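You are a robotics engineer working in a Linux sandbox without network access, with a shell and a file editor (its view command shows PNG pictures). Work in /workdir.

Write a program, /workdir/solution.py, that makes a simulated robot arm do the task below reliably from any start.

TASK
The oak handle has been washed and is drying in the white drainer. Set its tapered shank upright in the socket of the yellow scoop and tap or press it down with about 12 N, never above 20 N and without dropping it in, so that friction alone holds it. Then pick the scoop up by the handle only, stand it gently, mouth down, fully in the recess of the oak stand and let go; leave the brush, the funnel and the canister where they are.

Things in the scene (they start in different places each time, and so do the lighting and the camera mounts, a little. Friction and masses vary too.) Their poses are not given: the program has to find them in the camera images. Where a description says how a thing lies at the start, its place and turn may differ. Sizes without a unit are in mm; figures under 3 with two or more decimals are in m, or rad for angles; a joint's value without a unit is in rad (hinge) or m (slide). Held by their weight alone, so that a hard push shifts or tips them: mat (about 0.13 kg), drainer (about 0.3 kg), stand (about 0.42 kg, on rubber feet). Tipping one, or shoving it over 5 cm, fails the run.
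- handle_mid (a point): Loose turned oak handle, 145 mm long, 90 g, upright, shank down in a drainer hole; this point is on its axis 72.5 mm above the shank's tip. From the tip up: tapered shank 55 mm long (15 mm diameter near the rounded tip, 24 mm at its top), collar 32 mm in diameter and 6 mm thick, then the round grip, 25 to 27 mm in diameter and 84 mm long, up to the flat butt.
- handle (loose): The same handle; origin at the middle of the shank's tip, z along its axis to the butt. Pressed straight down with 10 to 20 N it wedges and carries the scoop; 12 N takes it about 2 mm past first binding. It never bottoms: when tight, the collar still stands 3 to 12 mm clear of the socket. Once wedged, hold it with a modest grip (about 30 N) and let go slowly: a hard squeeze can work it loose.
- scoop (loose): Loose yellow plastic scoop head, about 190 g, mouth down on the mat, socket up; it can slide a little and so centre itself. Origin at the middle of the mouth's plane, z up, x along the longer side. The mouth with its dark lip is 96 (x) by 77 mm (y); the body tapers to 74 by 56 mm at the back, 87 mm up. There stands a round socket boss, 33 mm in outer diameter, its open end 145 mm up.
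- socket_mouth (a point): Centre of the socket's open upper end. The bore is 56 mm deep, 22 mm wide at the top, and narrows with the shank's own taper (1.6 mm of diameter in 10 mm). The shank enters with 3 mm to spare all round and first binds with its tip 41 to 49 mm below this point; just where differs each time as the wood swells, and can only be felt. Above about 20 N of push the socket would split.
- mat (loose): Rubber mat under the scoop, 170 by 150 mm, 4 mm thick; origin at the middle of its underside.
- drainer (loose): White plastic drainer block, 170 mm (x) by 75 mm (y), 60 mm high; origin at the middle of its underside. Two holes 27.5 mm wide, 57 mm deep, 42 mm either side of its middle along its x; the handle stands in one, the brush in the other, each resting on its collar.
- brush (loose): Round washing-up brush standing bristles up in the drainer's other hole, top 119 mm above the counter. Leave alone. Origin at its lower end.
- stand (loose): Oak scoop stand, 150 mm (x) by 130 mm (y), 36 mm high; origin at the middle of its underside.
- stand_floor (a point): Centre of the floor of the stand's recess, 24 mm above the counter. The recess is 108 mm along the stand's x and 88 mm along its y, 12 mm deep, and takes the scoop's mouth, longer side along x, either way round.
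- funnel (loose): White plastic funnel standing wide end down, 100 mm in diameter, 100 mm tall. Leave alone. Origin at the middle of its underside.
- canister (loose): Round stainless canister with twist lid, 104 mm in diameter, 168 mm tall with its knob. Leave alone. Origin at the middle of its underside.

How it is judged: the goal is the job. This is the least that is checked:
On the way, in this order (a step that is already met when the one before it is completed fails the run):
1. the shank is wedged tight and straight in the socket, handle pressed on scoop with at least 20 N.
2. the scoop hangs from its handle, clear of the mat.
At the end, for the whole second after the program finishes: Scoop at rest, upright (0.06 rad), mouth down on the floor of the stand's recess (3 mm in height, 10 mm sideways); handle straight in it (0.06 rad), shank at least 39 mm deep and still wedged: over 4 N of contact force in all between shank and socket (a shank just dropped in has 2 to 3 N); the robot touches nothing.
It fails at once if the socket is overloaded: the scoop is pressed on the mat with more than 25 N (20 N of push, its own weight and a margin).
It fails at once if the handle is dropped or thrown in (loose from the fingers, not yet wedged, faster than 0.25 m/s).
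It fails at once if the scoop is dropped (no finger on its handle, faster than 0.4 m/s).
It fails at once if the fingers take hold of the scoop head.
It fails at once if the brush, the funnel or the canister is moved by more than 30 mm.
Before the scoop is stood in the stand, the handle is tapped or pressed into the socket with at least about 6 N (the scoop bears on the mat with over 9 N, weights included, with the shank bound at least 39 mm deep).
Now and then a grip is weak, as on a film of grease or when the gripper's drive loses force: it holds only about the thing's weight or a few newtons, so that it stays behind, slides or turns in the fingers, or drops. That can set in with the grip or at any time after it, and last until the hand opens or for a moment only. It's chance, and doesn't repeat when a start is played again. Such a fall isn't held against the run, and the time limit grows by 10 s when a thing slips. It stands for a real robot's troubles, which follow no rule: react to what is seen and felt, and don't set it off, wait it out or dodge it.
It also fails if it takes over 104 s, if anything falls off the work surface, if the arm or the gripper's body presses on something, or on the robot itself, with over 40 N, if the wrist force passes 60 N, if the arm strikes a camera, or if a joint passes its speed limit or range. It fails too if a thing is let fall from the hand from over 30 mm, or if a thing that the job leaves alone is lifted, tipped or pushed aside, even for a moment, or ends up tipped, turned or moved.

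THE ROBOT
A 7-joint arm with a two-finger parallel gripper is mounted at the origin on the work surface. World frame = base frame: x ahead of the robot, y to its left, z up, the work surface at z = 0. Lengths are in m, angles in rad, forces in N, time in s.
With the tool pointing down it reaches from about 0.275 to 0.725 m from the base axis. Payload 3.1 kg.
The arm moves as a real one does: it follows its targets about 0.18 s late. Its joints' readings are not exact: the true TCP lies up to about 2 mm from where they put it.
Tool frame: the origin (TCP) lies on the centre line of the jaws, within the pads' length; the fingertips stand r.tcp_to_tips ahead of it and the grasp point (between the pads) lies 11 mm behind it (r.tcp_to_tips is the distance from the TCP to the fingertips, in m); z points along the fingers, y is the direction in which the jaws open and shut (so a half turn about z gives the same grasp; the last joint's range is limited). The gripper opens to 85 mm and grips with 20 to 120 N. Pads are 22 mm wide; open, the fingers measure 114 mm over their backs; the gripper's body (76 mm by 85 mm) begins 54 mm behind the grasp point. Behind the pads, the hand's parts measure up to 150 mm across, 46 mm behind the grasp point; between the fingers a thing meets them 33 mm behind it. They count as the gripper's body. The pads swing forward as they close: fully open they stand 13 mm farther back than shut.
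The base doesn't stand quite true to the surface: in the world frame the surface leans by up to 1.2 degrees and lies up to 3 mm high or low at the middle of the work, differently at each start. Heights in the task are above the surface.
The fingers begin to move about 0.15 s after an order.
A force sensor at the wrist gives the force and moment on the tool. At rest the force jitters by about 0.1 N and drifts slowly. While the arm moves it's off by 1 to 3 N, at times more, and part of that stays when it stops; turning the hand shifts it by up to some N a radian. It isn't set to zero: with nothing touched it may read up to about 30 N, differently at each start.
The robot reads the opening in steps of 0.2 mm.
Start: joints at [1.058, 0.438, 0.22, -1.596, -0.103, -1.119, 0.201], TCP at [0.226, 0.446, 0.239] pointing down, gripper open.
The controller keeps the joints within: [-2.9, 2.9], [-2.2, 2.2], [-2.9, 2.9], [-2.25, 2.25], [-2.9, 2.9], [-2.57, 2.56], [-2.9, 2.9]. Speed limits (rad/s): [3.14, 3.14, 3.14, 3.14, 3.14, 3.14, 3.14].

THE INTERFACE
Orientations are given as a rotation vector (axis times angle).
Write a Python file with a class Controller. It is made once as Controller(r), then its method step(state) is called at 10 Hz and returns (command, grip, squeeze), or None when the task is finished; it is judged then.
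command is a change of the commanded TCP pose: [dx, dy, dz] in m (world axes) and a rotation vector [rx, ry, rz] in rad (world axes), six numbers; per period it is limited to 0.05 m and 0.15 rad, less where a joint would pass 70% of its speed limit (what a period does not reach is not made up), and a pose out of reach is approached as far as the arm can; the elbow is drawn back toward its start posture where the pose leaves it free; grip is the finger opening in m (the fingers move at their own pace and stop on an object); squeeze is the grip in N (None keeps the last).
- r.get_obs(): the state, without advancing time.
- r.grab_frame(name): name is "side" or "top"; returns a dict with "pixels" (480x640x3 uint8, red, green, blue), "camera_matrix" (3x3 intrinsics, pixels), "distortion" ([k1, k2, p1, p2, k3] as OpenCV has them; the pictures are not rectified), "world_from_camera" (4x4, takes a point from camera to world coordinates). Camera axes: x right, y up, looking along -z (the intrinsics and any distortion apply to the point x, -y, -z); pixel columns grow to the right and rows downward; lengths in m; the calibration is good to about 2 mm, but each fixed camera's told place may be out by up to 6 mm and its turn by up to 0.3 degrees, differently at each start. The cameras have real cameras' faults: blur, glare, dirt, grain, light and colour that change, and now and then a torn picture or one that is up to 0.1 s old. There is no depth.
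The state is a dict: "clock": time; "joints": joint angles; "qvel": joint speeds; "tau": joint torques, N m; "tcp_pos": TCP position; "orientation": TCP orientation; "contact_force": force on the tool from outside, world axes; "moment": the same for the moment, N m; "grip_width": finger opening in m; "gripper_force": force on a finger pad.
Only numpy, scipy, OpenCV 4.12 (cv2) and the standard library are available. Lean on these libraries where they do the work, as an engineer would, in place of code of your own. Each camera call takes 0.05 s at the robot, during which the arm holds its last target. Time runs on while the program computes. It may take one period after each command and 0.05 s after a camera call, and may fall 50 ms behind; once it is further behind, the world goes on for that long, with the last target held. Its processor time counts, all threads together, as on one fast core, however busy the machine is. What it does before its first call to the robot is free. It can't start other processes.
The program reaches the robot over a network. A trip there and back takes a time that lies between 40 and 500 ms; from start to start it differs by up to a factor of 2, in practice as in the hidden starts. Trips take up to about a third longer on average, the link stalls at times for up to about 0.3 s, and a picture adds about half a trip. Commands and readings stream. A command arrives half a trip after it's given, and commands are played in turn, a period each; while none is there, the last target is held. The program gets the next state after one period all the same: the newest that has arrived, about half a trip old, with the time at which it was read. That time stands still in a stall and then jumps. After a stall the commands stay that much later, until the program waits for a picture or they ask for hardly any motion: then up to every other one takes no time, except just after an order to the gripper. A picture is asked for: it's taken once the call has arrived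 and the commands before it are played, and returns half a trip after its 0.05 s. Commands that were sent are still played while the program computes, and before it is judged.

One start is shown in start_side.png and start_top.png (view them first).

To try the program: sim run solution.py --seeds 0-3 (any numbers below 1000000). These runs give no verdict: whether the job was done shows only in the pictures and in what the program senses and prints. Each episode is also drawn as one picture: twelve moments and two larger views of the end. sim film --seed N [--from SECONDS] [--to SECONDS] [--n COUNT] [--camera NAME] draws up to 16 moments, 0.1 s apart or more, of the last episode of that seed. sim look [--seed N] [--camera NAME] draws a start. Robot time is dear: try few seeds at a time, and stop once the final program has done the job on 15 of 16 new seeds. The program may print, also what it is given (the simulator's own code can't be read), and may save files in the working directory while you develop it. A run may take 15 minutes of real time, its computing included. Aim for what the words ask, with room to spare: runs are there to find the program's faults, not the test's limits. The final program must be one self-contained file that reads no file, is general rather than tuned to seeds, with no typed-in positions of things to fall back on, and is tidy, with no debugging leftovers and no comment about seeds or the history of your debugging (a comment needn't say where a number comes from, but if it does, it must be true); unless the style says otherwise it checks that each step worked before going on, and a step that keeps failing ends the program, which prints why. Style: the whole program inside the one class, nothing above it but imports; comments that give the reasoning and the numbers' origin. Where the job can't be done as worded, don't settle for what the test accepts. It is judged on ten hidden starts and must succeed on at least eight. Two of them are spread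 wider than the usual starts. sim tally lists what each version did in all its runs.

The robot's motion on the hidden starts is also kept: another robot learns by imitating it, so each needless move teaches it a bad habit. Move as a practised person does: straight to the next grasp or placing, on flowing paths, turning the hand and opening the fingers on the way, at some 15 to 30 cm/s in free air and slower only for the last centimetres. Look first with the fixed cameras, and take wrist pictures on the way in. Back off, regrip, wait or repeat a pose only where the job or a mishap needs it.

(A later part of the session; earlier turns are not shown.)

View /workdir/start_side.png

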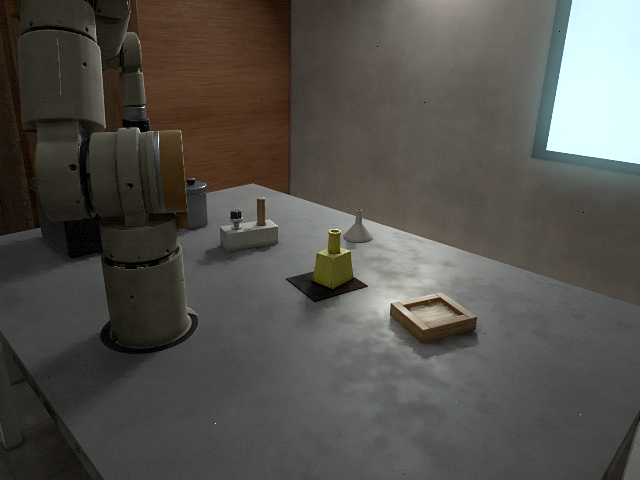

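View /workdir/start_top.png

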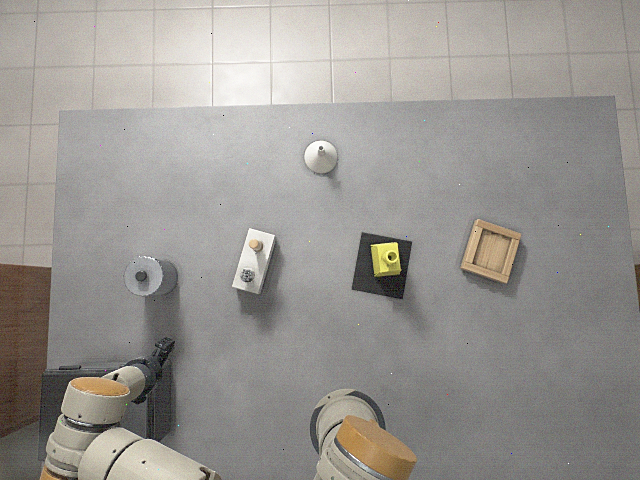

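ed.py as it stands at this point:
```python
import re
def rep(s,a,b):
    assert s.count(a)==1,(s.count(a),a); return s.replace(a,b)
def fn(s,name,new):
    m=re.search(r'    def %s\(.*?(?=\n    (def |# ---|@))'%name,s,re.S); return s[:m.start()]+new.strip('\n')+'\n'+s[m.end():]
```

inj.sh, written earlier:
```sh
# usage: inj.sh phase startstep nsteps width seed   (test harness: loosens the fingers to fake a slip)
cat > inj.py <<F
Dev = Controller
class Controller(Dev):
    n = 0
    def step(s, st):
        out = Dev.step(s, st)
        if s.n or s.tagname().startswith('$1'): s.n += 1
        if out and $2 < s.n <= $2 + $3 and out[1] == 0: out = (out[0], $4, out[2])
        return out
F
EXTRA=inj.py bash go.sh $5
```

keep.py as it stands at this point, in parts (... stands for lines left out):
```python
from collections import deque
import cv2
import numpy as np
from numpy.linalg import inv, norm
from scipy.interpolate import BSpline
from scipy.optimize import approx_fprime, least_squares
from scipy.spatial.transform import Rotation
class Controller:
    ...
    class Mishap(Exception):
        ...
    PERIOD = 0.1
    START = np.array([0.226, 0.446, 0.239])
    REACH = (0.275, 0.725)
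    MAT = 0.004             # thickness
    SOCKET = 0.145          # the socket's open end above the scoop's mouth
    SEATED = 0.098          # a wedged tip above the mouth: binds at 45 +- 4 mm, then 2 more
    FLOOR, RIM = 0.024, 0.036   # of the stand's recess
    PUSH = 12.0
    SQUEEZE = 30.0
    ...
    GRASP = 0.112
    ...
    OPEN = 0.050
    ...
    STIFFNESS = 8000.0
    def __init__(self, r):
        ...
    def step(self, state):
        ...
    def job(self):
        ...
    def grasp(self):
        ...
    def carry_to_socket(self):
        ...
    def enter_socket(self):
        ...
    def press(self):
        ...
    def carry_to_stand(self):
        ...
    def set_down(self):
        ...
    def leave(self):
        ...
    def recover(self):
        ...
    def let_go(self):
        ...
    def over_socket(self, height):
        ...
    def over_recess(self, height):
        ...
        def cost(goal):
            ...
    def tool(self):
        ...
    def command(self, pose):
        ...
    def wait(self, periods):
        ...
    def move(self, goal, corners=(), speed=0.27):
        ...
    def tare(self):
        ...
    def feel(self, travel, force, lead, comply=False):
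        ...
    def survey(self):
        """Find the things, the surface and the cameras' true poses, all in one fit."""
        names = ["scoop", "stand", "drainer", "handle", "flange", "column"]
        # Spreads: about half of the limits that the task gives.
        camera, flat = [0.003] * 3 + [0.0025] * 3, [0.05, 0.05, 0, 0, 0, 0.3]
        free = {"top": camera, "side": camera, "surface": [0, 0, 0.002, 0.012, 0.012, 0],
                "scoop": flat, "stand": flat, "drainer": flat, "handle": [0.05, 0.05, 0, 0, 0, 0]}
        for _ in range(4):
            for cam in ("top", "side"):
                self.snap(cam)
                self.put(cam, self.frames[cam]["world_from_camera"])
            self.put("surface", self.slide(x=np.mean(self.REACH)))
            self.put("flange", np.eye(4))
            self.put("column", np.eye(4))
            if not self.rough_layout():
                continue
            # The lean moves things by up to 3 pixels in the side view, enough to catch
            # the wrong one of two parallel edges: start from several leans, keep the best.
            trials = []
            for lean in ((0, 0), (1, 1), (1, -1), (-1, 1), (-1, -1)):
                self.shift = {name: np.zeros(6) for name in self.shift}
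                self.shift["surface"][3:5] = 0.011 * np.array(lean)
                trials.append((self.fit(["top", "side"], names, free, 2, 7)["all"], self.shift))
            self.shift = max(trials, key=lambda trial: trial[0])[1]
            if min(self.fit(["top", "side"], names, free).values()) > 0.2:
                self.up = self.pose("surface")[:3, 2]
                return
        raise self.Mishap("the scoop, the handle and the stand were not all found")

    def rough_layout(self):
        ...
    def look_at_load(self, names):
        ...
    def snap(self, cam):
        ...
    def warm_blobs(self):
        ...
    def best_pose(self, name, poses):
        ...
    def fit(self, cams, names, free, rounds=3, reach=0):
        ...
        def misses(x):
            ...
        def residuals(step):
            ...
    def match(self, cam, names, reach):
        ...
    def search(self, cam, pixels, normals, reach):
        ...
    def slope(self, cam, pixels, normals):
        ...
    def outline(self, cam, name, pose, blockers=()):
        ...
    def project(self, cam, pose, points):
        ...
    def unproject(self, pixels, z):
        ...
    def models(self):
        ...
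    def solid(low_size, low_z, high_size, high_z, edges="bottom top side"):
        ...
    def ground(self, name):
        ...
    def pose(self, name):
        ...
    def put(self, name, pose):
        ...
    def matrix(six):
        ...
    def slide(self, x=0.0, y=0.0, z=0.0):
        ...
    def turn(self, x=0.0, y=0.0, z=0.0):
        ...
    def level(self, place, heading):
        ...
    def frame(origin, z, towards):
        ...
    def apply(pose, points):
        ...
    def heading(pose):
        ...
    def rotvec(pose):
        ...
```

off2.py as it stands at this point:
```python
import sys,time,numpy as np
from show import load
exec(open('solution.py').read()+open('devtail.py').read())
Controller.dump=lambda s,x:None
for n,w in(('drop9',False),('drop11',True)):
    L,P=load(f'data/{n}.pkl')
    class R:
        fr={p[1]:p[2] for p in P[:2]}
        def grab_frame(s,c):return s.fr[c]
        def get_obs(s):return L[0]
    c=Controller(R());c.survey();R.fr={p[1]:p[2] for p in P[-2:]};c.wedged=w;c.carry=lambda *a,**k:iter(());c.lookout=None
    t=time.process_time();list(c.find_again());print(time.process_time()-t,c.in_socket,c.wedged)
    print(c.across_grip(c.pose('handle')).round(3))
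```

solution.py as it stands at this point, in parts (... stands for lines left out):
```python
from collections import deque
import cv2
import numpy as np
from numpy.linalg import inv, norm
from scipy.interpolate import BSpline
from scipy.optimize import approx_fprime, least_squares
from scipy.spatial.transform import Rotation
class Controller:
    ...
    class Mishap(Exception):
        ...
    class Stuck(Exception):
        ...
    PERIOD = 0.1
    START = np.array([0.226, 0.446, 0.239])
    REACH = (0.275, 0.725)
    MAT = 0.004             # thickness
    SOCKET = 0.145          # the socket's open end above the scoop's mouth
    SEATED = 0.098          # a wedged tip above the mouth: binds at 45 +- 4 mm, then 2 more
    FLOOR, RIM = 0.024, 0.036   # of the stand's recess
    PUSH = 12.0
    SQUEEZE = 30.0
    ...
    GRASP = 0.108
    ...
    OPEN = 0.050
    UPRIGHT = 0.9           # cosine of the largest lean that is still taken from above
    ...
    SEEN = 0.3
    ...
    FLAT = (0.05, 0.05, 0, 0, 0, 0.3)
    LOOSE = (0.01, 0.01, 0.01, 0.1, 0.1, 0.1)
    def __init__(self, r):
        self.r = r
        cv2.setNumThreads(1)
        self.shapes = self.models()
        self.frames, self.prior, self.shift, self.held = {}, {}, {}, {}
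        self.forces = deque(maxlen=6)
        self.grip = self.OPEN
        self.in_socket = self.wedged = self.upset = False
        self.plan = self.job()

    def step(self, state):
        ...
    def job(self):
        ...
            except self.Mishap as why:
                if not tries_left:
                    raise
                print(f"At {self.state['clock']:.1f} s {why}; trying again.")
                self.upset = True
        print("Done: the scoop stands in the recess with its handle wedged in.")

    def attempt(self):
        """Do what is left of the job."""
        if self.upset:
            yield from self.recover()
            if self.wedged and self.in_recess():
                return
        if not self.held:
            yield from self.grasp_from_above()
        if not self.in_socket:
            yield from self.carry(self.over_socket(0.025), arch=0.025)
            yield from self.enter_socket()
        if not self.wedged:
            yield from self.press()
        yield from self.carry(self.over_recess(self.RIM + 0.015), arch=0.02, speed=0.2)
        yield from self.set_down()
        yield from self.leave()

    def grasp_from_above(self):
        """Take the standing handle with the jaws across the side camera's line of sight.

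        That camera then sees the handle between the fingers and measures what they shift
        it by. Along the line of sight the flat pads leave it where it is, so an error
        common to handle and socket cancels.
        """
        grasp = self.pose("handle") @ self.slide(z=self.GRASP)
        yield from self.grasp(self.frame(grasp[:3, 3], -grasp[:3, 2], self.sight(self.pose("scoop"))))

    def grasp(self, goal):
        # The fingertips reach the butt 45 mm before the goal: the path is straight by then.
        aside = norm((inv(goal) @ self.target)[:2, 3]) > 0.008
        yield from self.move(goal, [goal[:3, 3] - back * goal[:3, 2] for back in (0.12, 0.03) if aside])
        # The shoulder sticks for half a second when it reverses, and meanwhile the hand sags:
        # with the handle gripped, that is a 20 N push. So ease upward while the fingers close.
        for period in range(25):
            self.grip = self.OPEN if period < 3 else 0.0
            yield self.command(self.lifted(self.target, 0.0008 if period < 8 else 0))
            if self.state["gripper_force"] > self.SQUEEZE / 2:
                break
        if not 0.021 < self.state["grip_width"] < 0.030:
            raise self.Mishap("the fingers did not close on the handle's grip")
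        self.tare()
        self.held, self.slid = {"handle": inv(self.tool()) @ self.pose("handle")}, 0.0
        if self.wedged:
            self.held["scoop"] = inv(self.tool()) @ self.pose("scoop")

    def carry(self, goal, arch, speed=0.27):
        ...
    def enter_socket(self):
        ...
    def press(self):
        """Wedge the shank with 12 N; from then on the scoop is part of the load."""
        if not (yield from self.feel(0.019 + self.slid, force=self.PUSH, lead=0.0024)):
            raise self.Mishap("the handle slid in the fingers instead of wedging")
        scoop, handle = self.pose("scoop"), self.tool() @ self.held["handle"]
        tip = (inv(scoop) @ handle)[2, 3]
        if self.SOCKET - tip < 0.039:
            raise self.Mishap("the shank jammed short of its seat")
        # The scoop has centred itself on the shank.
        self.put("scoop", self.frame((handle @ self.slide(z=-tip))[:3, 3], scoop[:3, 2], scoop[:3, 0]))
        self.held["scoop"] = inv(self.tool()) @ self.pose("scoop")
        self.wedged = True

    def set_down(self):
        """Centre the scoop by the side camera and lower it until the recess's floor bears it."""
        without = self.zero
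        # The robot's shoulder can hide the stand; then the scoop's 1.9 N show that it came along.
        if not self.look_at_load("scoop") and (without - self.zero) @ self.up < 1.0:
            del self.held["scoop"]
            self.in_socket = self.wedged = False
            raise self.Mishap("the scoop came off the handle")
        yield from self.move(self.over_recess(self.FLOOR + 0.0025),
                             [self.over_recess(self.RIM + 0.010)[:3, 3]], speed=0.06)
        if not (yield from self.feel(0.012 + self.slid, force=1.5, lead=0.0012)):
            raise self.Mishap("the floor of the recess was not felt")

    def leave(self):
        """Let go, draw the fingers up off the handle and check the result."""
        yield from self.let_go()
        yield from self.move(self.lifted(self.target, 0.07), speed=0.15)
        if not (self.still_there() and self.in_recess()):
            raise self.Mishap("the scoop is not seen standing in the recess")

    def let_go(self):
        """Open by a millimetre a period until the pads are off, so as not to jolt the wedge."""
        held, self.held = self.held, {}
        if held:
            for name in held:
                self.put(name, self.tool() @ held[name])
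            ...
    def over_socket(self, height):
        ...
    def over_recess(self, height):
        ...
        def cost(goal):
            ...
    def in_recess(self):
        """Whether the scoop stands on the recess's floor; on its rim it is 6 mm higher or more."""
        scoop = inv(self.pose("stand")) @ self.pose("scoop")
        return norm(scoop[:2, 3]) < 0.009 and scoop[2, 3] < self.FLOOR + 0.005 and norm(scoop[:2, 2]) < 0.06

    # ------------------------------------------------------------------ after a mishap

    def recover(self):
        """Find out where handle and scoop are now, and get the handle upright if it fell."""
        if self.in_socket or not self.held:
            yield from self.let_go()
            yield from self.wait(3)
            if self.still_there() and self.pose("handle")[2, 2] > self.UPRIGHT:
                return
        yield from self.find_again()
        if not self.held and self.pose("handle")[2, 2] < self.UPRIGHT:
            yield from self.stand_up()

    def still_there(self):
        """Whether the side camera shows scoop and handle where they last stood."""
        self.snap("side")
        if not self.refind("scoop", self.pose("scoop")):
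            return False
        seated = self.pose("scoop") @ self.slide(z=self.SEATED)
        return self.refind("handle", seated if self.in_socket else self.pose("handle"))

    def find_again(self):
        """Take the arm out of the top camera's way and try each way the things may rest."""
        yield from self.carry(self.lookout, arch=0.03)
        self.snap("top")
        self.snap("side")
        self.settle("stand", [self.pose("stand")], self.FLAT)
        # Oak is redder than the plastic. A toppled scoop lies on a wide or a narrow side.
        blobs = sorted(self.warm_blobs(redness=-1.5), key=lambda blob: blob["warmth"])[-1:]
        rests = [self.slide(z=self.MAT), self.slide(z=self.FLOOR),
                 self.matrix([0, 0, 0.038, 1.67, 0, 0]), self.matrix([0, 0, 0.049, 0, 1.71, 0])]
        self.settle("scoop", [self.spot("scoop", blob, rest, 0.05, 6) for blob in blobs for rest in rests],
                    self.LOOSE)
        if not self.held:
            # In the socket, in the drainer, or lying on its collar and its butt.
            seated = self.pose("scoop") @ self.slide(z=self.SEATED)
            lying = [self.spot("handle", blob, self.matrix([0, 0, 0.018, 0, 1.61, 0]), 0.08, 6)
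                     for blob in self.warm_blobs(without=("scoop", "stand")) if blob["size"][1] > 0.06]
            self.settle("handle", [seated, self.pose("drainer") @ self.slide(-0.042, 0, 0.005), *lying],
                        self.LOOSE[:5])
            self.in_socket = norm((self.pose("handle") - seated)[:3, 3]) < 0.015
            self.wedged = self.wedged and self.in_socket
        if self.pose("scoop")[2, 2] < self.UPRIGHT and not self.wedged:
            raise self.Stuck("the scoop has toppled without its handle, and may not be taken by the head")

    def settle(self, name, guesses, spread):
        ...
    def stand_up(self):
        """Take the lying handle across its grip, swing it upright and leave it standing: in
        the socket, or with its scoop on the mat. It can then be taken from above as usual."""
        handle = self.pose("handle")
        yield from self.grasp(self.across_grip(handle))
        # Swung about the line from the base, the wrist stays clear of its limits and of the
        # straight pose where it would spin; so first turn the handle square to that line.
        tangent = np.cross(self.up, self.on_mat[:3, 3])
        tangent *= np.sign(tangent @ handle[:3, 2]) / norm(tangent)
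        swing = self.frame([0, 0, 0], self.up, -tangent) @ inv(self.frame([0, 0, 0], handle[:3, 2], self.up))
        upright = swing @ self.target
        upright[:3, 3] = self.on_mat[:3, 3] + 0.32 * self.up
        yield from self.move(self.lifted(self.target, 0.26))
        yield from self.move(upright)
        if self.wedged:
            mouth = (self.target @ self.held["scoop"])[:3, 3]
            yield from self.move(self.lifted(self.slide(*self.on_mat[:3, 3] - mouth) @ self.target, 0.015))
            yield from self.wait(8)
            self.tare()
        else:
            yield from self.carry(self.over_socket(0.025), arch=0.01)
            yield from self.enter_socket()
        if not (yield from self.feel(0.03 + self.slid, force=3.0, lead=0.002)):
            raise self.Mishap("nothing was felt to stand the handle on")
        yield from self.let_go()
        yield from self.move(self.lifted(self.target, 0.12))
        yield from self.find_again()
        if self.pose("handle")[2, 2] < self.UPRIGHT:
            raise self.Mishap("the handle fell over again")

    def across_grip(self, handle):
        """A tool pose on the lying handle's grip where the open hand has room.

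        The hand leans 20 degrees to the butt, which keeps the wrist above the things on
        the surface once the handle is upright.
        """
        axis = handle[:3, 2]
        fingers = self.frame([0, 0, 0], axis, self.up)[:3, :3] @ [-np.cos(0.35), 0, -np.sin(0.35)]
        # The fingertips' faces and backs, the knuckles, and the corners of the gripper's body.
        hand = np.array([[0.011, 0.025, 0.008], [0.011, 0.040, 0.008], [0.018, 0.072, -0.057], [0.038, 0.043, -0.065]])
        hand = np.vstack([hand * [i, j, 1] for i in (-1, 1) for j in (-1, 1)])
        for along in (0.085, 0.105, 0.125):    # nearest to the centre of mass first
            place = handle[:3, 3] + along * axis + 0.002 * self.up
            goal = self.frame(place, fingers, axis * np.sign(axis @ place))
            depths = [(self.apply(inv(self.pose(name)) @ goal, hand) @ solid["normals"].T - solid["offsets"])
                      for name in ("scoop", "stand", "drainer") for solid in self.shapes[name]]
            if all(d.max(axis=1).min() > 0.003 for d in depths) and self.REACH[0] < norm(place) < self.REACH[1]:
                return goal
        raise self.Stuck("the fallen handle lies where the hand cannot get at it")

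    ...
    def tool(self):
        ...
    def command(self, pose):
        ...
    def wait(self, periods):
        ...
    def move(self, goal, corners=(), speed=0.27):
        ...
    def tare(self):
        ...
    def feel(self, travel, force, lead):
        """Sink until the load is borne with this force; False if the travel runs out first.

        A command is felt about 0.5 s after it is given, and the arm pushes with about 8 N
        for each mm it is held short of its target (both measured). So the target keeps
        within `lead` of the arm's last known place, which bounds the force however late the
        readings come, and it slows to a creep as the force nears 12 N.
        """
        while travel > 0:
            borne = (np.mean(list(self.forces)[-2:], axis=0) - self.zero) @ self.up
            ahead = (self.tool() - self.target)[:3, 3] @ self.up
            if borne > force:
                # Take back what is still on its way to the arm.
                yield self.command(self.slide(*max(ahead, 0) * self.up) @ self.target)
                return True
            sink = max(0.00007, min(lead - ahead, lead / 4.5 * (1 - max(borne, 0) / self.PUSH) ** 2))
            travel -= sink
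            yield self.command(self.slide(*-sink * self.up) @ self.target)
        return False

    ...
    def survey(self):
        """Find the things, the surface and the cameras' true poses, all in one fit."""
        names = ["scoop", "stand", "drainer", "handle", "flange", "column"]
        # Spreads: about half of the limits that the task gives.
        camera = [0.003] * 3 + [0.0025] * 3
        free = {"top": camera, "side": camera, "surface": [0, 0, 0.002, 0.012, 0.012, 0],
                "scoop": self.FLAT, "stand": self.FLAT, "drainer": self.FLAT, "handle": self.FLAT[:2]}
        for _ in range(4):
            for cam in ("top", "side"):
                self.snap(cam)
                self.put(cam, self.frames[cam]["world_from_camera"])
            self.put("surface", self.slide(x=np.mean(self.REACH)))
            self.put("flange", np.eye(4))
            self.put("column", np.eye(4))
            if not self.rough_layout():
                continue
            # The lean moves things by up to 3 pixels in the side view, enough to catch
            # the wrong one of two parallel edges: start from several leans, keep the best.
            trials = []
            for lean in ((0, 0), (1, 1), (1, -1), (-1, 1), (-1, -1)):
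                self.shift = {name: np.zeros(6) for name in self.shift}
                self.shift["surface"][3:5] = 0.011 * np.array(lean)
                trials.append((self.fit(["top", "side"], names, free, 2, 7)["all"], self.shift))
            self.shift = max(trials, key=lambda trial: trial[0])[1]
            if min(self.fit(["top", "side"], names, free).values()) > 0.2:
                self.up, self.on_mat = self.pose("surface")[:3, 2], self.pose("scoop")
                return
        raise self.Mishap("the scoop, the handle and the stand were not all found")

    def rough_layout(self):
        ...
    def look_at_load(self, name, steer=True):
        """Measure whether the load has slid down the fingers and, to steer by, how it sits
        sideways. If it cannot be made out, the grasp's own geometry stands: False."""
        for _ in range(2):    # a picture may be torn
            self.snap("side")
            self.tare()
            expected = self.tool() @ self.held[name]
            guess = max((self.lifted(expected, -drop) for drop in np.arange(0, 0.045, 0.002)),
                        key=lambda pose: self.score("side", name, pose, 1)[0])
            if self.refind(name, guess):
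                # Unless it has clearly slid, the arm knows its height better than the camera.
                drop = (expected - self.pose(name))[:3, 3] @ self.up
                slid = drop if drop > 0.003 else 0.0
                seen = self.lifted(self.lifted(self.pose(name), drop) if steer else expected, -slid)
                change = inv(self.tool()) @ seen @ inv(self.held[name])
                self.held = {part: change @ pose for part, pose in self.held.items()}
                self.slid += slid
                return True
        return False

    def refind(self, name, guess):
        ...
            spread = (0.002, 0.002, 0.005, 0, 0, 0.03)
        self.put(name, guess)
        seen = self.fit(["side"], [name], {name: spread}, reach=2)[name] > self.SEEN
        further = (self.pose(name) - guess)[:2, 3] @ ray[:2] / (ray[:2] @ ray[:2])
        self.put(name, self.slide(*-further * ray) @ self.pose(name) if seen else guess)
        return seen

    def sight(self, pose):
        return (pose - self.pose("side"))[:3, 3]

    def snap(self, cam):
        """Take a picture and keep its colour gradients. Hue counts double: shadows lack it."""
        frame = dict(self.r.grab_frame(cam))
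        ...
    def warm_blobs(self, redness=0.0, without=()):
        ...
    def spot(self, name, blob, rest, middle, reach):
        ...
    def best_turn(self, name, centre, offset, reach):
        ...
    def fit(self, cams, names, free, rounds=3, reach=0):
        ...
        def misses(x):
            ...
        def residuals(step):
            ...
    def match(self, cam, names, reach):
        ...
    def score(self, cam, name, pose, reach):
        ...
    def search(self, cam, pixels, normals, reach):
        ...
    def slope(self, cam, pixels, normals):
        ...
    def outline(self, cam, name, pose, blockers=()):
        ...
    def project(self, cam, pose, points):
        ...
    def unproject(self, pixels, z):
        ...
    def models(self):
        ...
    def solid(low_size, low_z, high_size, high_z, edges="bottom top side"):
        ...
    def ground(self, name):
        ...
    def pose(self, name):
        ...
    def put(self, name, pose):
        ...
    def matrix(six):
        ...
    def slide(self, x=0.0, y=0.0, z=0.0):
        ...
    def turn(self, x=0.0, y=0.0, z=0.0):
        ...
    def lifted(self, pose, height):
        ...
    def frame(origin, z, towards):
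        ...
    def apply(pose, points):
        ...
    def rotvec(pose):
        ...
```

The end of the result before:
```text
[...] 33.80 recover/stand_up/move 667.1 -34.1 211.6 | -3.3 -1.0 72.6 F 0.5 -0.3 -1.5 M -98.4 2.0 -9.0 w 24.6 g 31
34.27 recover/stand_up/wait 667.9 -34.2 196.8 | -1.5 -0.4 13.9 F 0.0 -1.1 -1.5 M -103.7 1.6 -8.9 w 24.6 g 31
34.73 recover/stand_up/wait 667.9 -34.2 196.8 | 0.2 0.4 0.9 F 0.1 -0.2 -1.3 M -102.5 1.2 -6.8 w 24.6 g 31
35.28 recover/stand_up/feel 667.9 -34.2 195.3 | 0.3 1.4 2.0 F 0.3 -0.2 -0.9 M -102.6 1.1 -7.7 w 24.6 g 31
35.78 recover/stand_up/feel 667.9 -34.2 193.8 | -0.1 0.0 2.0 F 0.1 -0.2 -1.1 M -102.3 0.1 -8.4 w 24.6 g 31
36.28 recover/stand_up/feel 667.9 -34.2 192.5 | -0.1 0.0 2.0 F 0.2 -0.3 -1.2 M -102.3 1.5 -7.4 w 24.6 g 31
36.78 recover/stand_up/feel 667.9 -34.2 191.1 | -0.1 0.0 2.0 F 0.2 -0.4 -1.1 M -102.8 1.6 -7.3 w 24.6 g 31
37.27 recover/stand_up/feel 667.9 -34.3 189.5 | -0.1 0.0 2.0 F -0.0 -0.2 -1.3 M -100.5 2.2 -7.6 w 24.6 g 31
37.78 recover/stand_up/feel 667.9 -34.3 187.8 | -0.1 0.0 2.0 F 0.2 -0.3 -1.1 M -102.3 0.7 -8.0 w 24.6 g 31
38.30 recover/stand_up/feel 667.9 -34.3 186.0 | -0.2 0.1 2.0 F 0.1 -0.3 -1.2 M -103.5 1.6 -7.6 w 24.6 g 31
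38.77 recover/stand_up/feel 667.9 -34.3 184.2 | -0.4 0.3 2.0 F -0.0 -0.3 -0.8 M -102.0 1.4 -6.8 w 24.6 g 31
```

```bash
cd /workdir; python3 - <<'E'
from ed import *
s=open('solution.py').read()
s=fn(s,'attempt','''
    def attempt(self):
        """Do what is left of the job."""
        if self.upset:
            yield from self.recover()
            if self.placed and self.in_socket and self.in_recess():
                return
            # A jolt can loosen the wedge, so press again if the scoop stands level to take it.
            self.wedged = self.wedged and norm(np.cross(self.pose("scoop")[:3, 2], self.up)) > 0.07
            self.placed = False
        if not self.held:
            yield from self.grasp_from_above()
        if not self.in_socket:
            yield from self.carry(self.over_socket(0.025), arch=0.025)
            yield from self.enter_socket()
        if not self.wedged:
            yield from self.press()
        if not self.in_recess():
            yield from self.carry(self.over_recess(self.RIM + 0.015), arch=0.02, speed=0.2)
            yield from self.set_down()
        yield from self.leave()
''')
s=rep(s,"self.in_socket = self.wedged = self.upset = False","self.in_socket = self.wedged = self.placed = self.upset = False")
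s=rep(s,'''        if not (yield from self.feel(0.019 + self.slid, force=self.PUSH, lead=0.0024)):''','''        # A shank that has been pressed before no longer gives its 2 mm.
        lead = 0.0016 if self.upset else 0.0024
        if not (yield from self.feel(0.019 + self.slid, self.PUSH, lead)):''')
s=fn(s,'set_down','''
    def set_down(self):
        """Centre the scoop by the cameras and lower it until the recess's floor bears it."""
        for _ in range(3):
            # The robot's shoulder can hide the stand; then the weight must show that the
            # scoop came along: 2.7 N with it, 0.9 N without.
            if not self.look_at_load("scoop") and (self.unladen - self.zero) @ self.up < 1.8:
                del self.held["scoop"]
                self.in_socket = self.wedged = False
                raise self.Mishap("the scoop came off the handle")
            yield from self.move(self.over_recess(self.FLOOR + 0.0025),
                                 [self.over_recess(self.RIM + 0.010)[:3, 3]], speed=0.04)
            if not (yield from self.feel(0.012 + self.slid, force=1.5, lead=0.0012)):
                raise self.Stuck("the floor of the recess cannot be felt")
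            if (self.tool() - self.over_recess(self.FLOOR))[:3, 3] @ self.up < 0.006:
                return
            print("The scoop touched down too high; lifting it to look again.")
            yield from self.move(self.over_recess(self.RIM + 0.015))
            yield from self.wait(6)
        raise self.Stuck("the scoop keeps landing on the stand's rim")
''')
s=rep(s,'''        yield from self.move(self.lifted(self.target, 0.07), speed=0.15)
''','''        yield from self.move(self.lifted(self.target, 0.07), speed=0.15)
        self.placed = True
''')
s=fn(s,'recover','''
    def recover(self):
        """Find out where handle and scoop are now, and get the handle upright if it fell."""
        if self.in_socket or not self.held:
            yield from self.let_go()
            yield from self.wait(3)
            if self.still_there() and self.pose("handle")[2, 2] > self.UPRIGHT:
                return
        yield from self.find_again()
        if self.held or self.pose("handle")[2, 2] > self.UPRIGHT:
            return
        # Lying, it can only be taken across its grip. Leave it standing, then take it from above.
        yield from self.right_scoop() if self.in_socket else self.right_handle()
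        yield from self.let_go()
        yield from self.move(self.lifted(self.target, 0.12))
        yield from self.find_again()
        if self.pose("handle")[2, 2] < self.UPRIGHT:
            raise self.Mishap("the handle fell over again")
''')
s=fn(s,'still_there','''
    def still_there(self):
        """Whether the side camera shows scoop and handle within a few mm of where they stood."""
        self.snap("side")
        scoop = self.pose("scoop")
        if not self.refind("scoop", scoop) or norm((self.pose("scoop") - scoop)[:3, 3]) > 0.0045:
            return False
        seated = self.pose("scoop") @ self.slide(z=self.SEATED)
        return self.refind("handle", seated if self.in_socket else self.pose("handle"))
''')
s=fn(s,'stand_up','''
    def right_handle(self):
        """Pick the lying handle up, swing it upright and stand it loosely in the socket."""
        axis, scoop = self.pose("handle")[:3, 2], self.pose("scoop")[:3, 3]
        yield from self.grasp(self.across_grip())
        yield from self.move(self.lifted(self.target, 0.26))
        # Pointing across the line from the base, the wrist stays clear of its limits and
        # of the straight pose where it would spin.
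        across = np.cross(self.up, scoop)
        standing = self.frame(scoop, self.up, -across * np.sign(across @ axis))
        goal = standing @ inv(self.frame(scoop, axis, self.up)) @ self.target
        goal[:3, 3] = scoop + 0.32 * self.up
        yield from self.move(goal)
        yield from self.move(self.over_socket(0.025))
        yield from self.wait(4)
        yield from self.enter_socket()
        if not (yield from self.feel(0.019 + self.slid, force=3.0, lead=0.002)):
            raise self.Mishap("the shank did not bind")

    def right_scoop(self):
        """Tip the toppled scoop back up over its mouth's edge. It is not lifted: the fall
        may have loosened the wedge."""
        scoop = self.pose("scoop")
        mouth, axis = scoop[:3, 3], scoop[:3, 2]
        if abs(axis @ mouth) > 0.7 * norm(mouth):
            raise self.Stuck("the toppled scoop lies along the arm, where the wrist cannot tip it up")
        hinge = np.cross(axis, self.up)
        turn = hinge / norm(hinge) * np.arccos(axis @ self.up)
        edge = self.slide(*mouth - (inv(self.pose("surface")) @ scoop)[2, 3] * self.up)
        yield from self.grasp(self.across_grip())
        start = self.target
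        for share in np.sin(np.linspace(0, np.pi / 2, 35)) ** 2:
            # The edge may come down on the mat, so it ends that much higher.
            yield self.command(self.lifted(edge @ self.turn(*share * turn) @ inv(edge) @ start, share * self.MAT))
        yield from self.wait(4)
''')
s=rep(s,"def across_grip(self, handle):","def across_grip(self):")
s=rep(s,'''        axis = handle[:3, 2]
        fingers''','''        handle = self.pose("handle")
        axis = handle[:3, 2]
        fingers''')
s=rep(s,'self.up, self.on_mat = self.pose("surface")[:3, 2], self.pose("scoop")','self.up = self.pose("surface")[:3, 2]')
s=rep(s,"< self.UPRIGHT and not self.wedged:","< self.UPRIGHT and not self.in_socket:")
s=rep(s,'''        self.tare()
        self.held, self.slid''','''        self.tare()
        self.unladen = self.zero
        self.held, self.slid''')
s=rep(s,'''                # Unless it has clearly''','''                if name == "scoop":
                    self.range_scoop()
                # Unless it has clearly''')
s=rep(s,'''    def sight(self''','''    def range_scoop(self):
        """Correct the carried scoop's distance from the side camera, by the top one: a handle
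        that has turned in the fingers swings it that way. The arm hides some or all of it,
        so every mm of correction must earn a better match."""
        self.snap("top")
        scoop = self.pose("scoop")
        ray = self.sight(scoop) / norm(self.sight(scoop))
        further = max(np.arange(-0.015, 0.016, 0.001),
                      key=lambda d: self.score("top", "scoop", self.slide(*d * ray) @ scoop, 0)[0] - 6 * abs(d))
        self.put("scoop", self.slide(*further * ray) @ scoop)

    def sight(self''')
s=rep(s,'''            travel -= sink
''','''            # From 3 N to 12 N takes 2 to 3 mm; much more, and the handle is sliding.
            travel = (min(travel, 0.005) if borne > 3 else travel) - sink
''')
open('solution.py','w').write(s)
open('devtail.py','a').write('''    def range_scoop(s):
        p = s.pose('scoop'); Base.range_scoop(s); ray = s.sight(p) / norm(s.sight(p))
        print('  range %.0f' % ((s.pose('scoop') - p)[:3, 3] @ ray * 1e3), ' '.join('%.0f' % (100 * s.score('top', 'scoop', s.slide(*d * ray) @ p, 0)[0]) for d in np.arange(-.014, .015, .002)))
''')
E
bash inj.sh carry_to_stand 9 4 0.03 11; bash inj.sh carry_to_socket 0 7 0.03 12; bash inj.sh press 5 60 0.0265 13;  bash inj.sh carry_to_stand 0 5 0.03 14
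```

```text
seed 11: ran (66.33 s, 3.0 s of it while the program computed)
  peaks (forces smoothed over 0.04 s; joint_speed as a share of its limit): {'wrist_N': 12.92, 'joint_speed': 0.67}
      survey all 0.53 column 0.56 drainer 0.47 flange 0.72 handle 0.61 scoop 0.47 stand 0.57
      load handle [0.54] [-0.6  0.7  0. ] [-0. -0.]
      load handle [0.54] [-0.1  0.1  0.5] [-0. -1.]
      depth 48.9
    At 19.6 s the handle slipped out of the fingers; trying again.
      still False [0.08] [ 338.3 -245.1    4. ]
      settle stand [0.56] [[0.0, 0.0, 1.0], [-0.088, 0.297, 0.0]]
      settle scoop [0.29, 0.29, 0.54, 0.39] [[-0.049, 0.992, -0.117], [0.088, 0.13, 0.041]]
      settle handle [0.52, 0.17, 0.35] [[-0.06, 0.994, -0.086], [0.085, 0.222, 0.028]]
    At 29.0 s the handle slipped out of the fingers; trying again.
      still True [0.5, 0.4] [ 215.5 -108.    39.9]
      settle stand [0.56] [[0.0, 0.0, 1.0], [-0.088, 0.297, 0.0]]
      settle scoop [0.28, 0.27, 0.55, 0.37] [[-0.045, 0.992, -0.116], [0.086, 0.132, 0.04]]
      settle handle [0.46, 0.19, 0.31] [[-0.074, 0.994, -0.077], [0.084, 0.223, 0.026]]
      settle stand [0.56] [[0.0, 0.0, 1.0], [-0.088, 0.297, 0.0]]
      settle scoop [0.42, 0.42, 0.3, 0.26] [[0.005, 0.019, 1.0], [0.093, 0.088, 0.001]]
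      settle handle [0.47, 0.16] [[0.003, 0.0, 1.0], [0.093, 0.088, 0.096]]
      depth 51.7
      range -1 54 53 51 53 58 63 65 63 61 58 54 53 51 49 47
      load scoop [0.58] [-3.3  1.2  0.7] -4.0
      floor at 2.1
      still True [0.57, 0.41] [ 0.3  0.1 24.6]
    Done: the scoop stands in the recess with its handle wedged in.
seed 11 drawn, picture: /workdir/pics/film_44_11.png
    grasp_from_above@0.0 2N, carry_to_socket@6.0 2N, enter_socket@8.8 2N, press@12.9 12N, carry_to_stand@17.8 13N [w 25.3-30.0 g 0], recover@19.6 6N [w 21.9-25.8 g 2], grasp_from_above@47.1 3N, press@52.2 13N, carry_to_stand@57.4 13N, set_down@59.9 3N, leave@62.5 6N
seed 12: ran (31.68 s, 0.81 s of it while the program computed)
  peaks (forces smoothed over 0.04 s; joint_speed as a share of its limit): {'wrist_N': 15.99, 'joint_speed': 0.21}
      survey all 0.56 column 0.60 drainer 0.55 flange 0.73 handle 0.52 scoop 0.51 stand 0.57
    At 6.3 s the handle slipped out of the fingers; trying again.
      still True [0.58, 0.56] [ 130.6 -338.4    3.9]
      load handle [0.44] [-0.4  0.3  3. ] [0. 2.]
      load handle [0.41] [-0.1  0.1  1.8] [-0.  0.]
      depth 48.2
      range -1 47 50 52 52 54 58 62 62 61 59 55 55 56 56 55
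      load scoop [0.54] [ 0.7 -1.4  2.4] 5.0
      floor at 1.5
      still True [0.55, 0.57] [ 1.5 -0.5 23.7]
    Done: the scoop stands in the recess with its handle wedged in.
seed 12 drawn, picture: /workdir/pics/film_45_12.png
    grasp_from_above@0.0 2N, carry_to_socket@5.0 1N [w 25.3-30.0 g 0], recover@6.3 1N, grasp_from_above@6.7 2N, carry_to_socket@9.7 2N, enter_socket@12.0 1N, press@16.4 12N, carry_to_stand@22.2 13N, set_down@25.1 4N, leave@27.6 16N
seed 13: ran (32.29 s, 0.69 s of it while the program computed)
  peaks (forces smoothed over 0.04 s; joint_speed as a share of its limit): {'wrist_N': 12.78, 'joint_speed': 0.2}
      survey all 0.57 column 0.60 drainer 0.53 flange 0.57 handle 0.59 scoop 0.56 stand 0.57
      load handle [0.39] [ 0.6 -0.6  3.3] [-0.  0.]
      load handle [0.39] [ 0.2 -0.2  1.6] [ 0. -0.]
    At 16.2 s the handle slid in the fingers instead of wedging; trying again.
      still True [0.58, 0.42] [-94.  288.1   3.8]
      depth 53.1
      range -0 43 45 45 45 44 45 47 47 46 44 44 43 45 45 43
      load scoop [0.55] [-1.   2.1  2.7] 5.0
      floor at 0.5
      still True [0.5, 0.48] [-0.2 -0.4 24.6]
    Done: the scoop stands in the recess with its handle wedged in.
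seed 13 drawn, picture: /workdir/pics/film_46_13.png
    grasp_from_above@0.0 2N, carry_to_socket@4.3 3N, enter_socket@7.1 1N, press@11.1 2N [w 25.3-26.6 g 0], recover@16.2 1N, grasp_from_above@17.2 1N, press@18.6 13N, carry_to_stand@22.9 12N, set_down@25.5 3N, leave@28.3 3N
seed 14: ran (40.83 s, 0.63 s of it while the program computed)
  peaks (forces smoothed over 0.04 s; joint_speed as a share of its limit): {'wrist_N': 13.12, 'joint_speed': 0.25}
      survey all 0.55 column 0.52 drainer 0.53 flange 0.72 handle 0.50 scoop 0.58 stand 0.54
      load handle [0.42] [ 0.1 -0.1  3.3] [-0.  1.]
      load handle [0.37] [-0.   0.   1.3] [ 0. -1.]
      depth 46.4
    At 15.4 s the handle slipped out of the fingers; trying again.
      still True [0.58, 0.54] [ 151.3 -170.2    4.3]
    At 26.6 s the handle slid in the fingers instead of wedging; trying again.
      still True [0.53, 0.43] [ 151.8 -171.     3.5]
      depth 45.7
      range 0 34 36 35 38 39 40 42 43 40 40 39 39 39 38 40
      load scoop [0.58] [-1.8  2.6 -0.1] 16.0
      floor at 0.1
      still True [0.57, 0.46] [ 0.4  0.2 23.8]
    Done: the scoop stands in the recess with its handle wedged in.
seed 14 drawn, picture: /workdir/pics/film_47_14.png
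    grasp_from_above@0.0 2N, carry_to_socket@3.9 3N, enter_socket@7.2 1N, press@11.1 13N, carry_to_stand@14.4 12N [w 22.9-30.0 g 0], recover@15.4 1N, grasp_from_above@15.8 2N, press@18.4 3N [w 25.3-25.6 g 17], recover@26.6 3N, grasp_from_above@27.4 1N, press@29.1 13N, carry_to_stand@31.9 13N, set_down@34.3 3N, leave@37.0 5N
```

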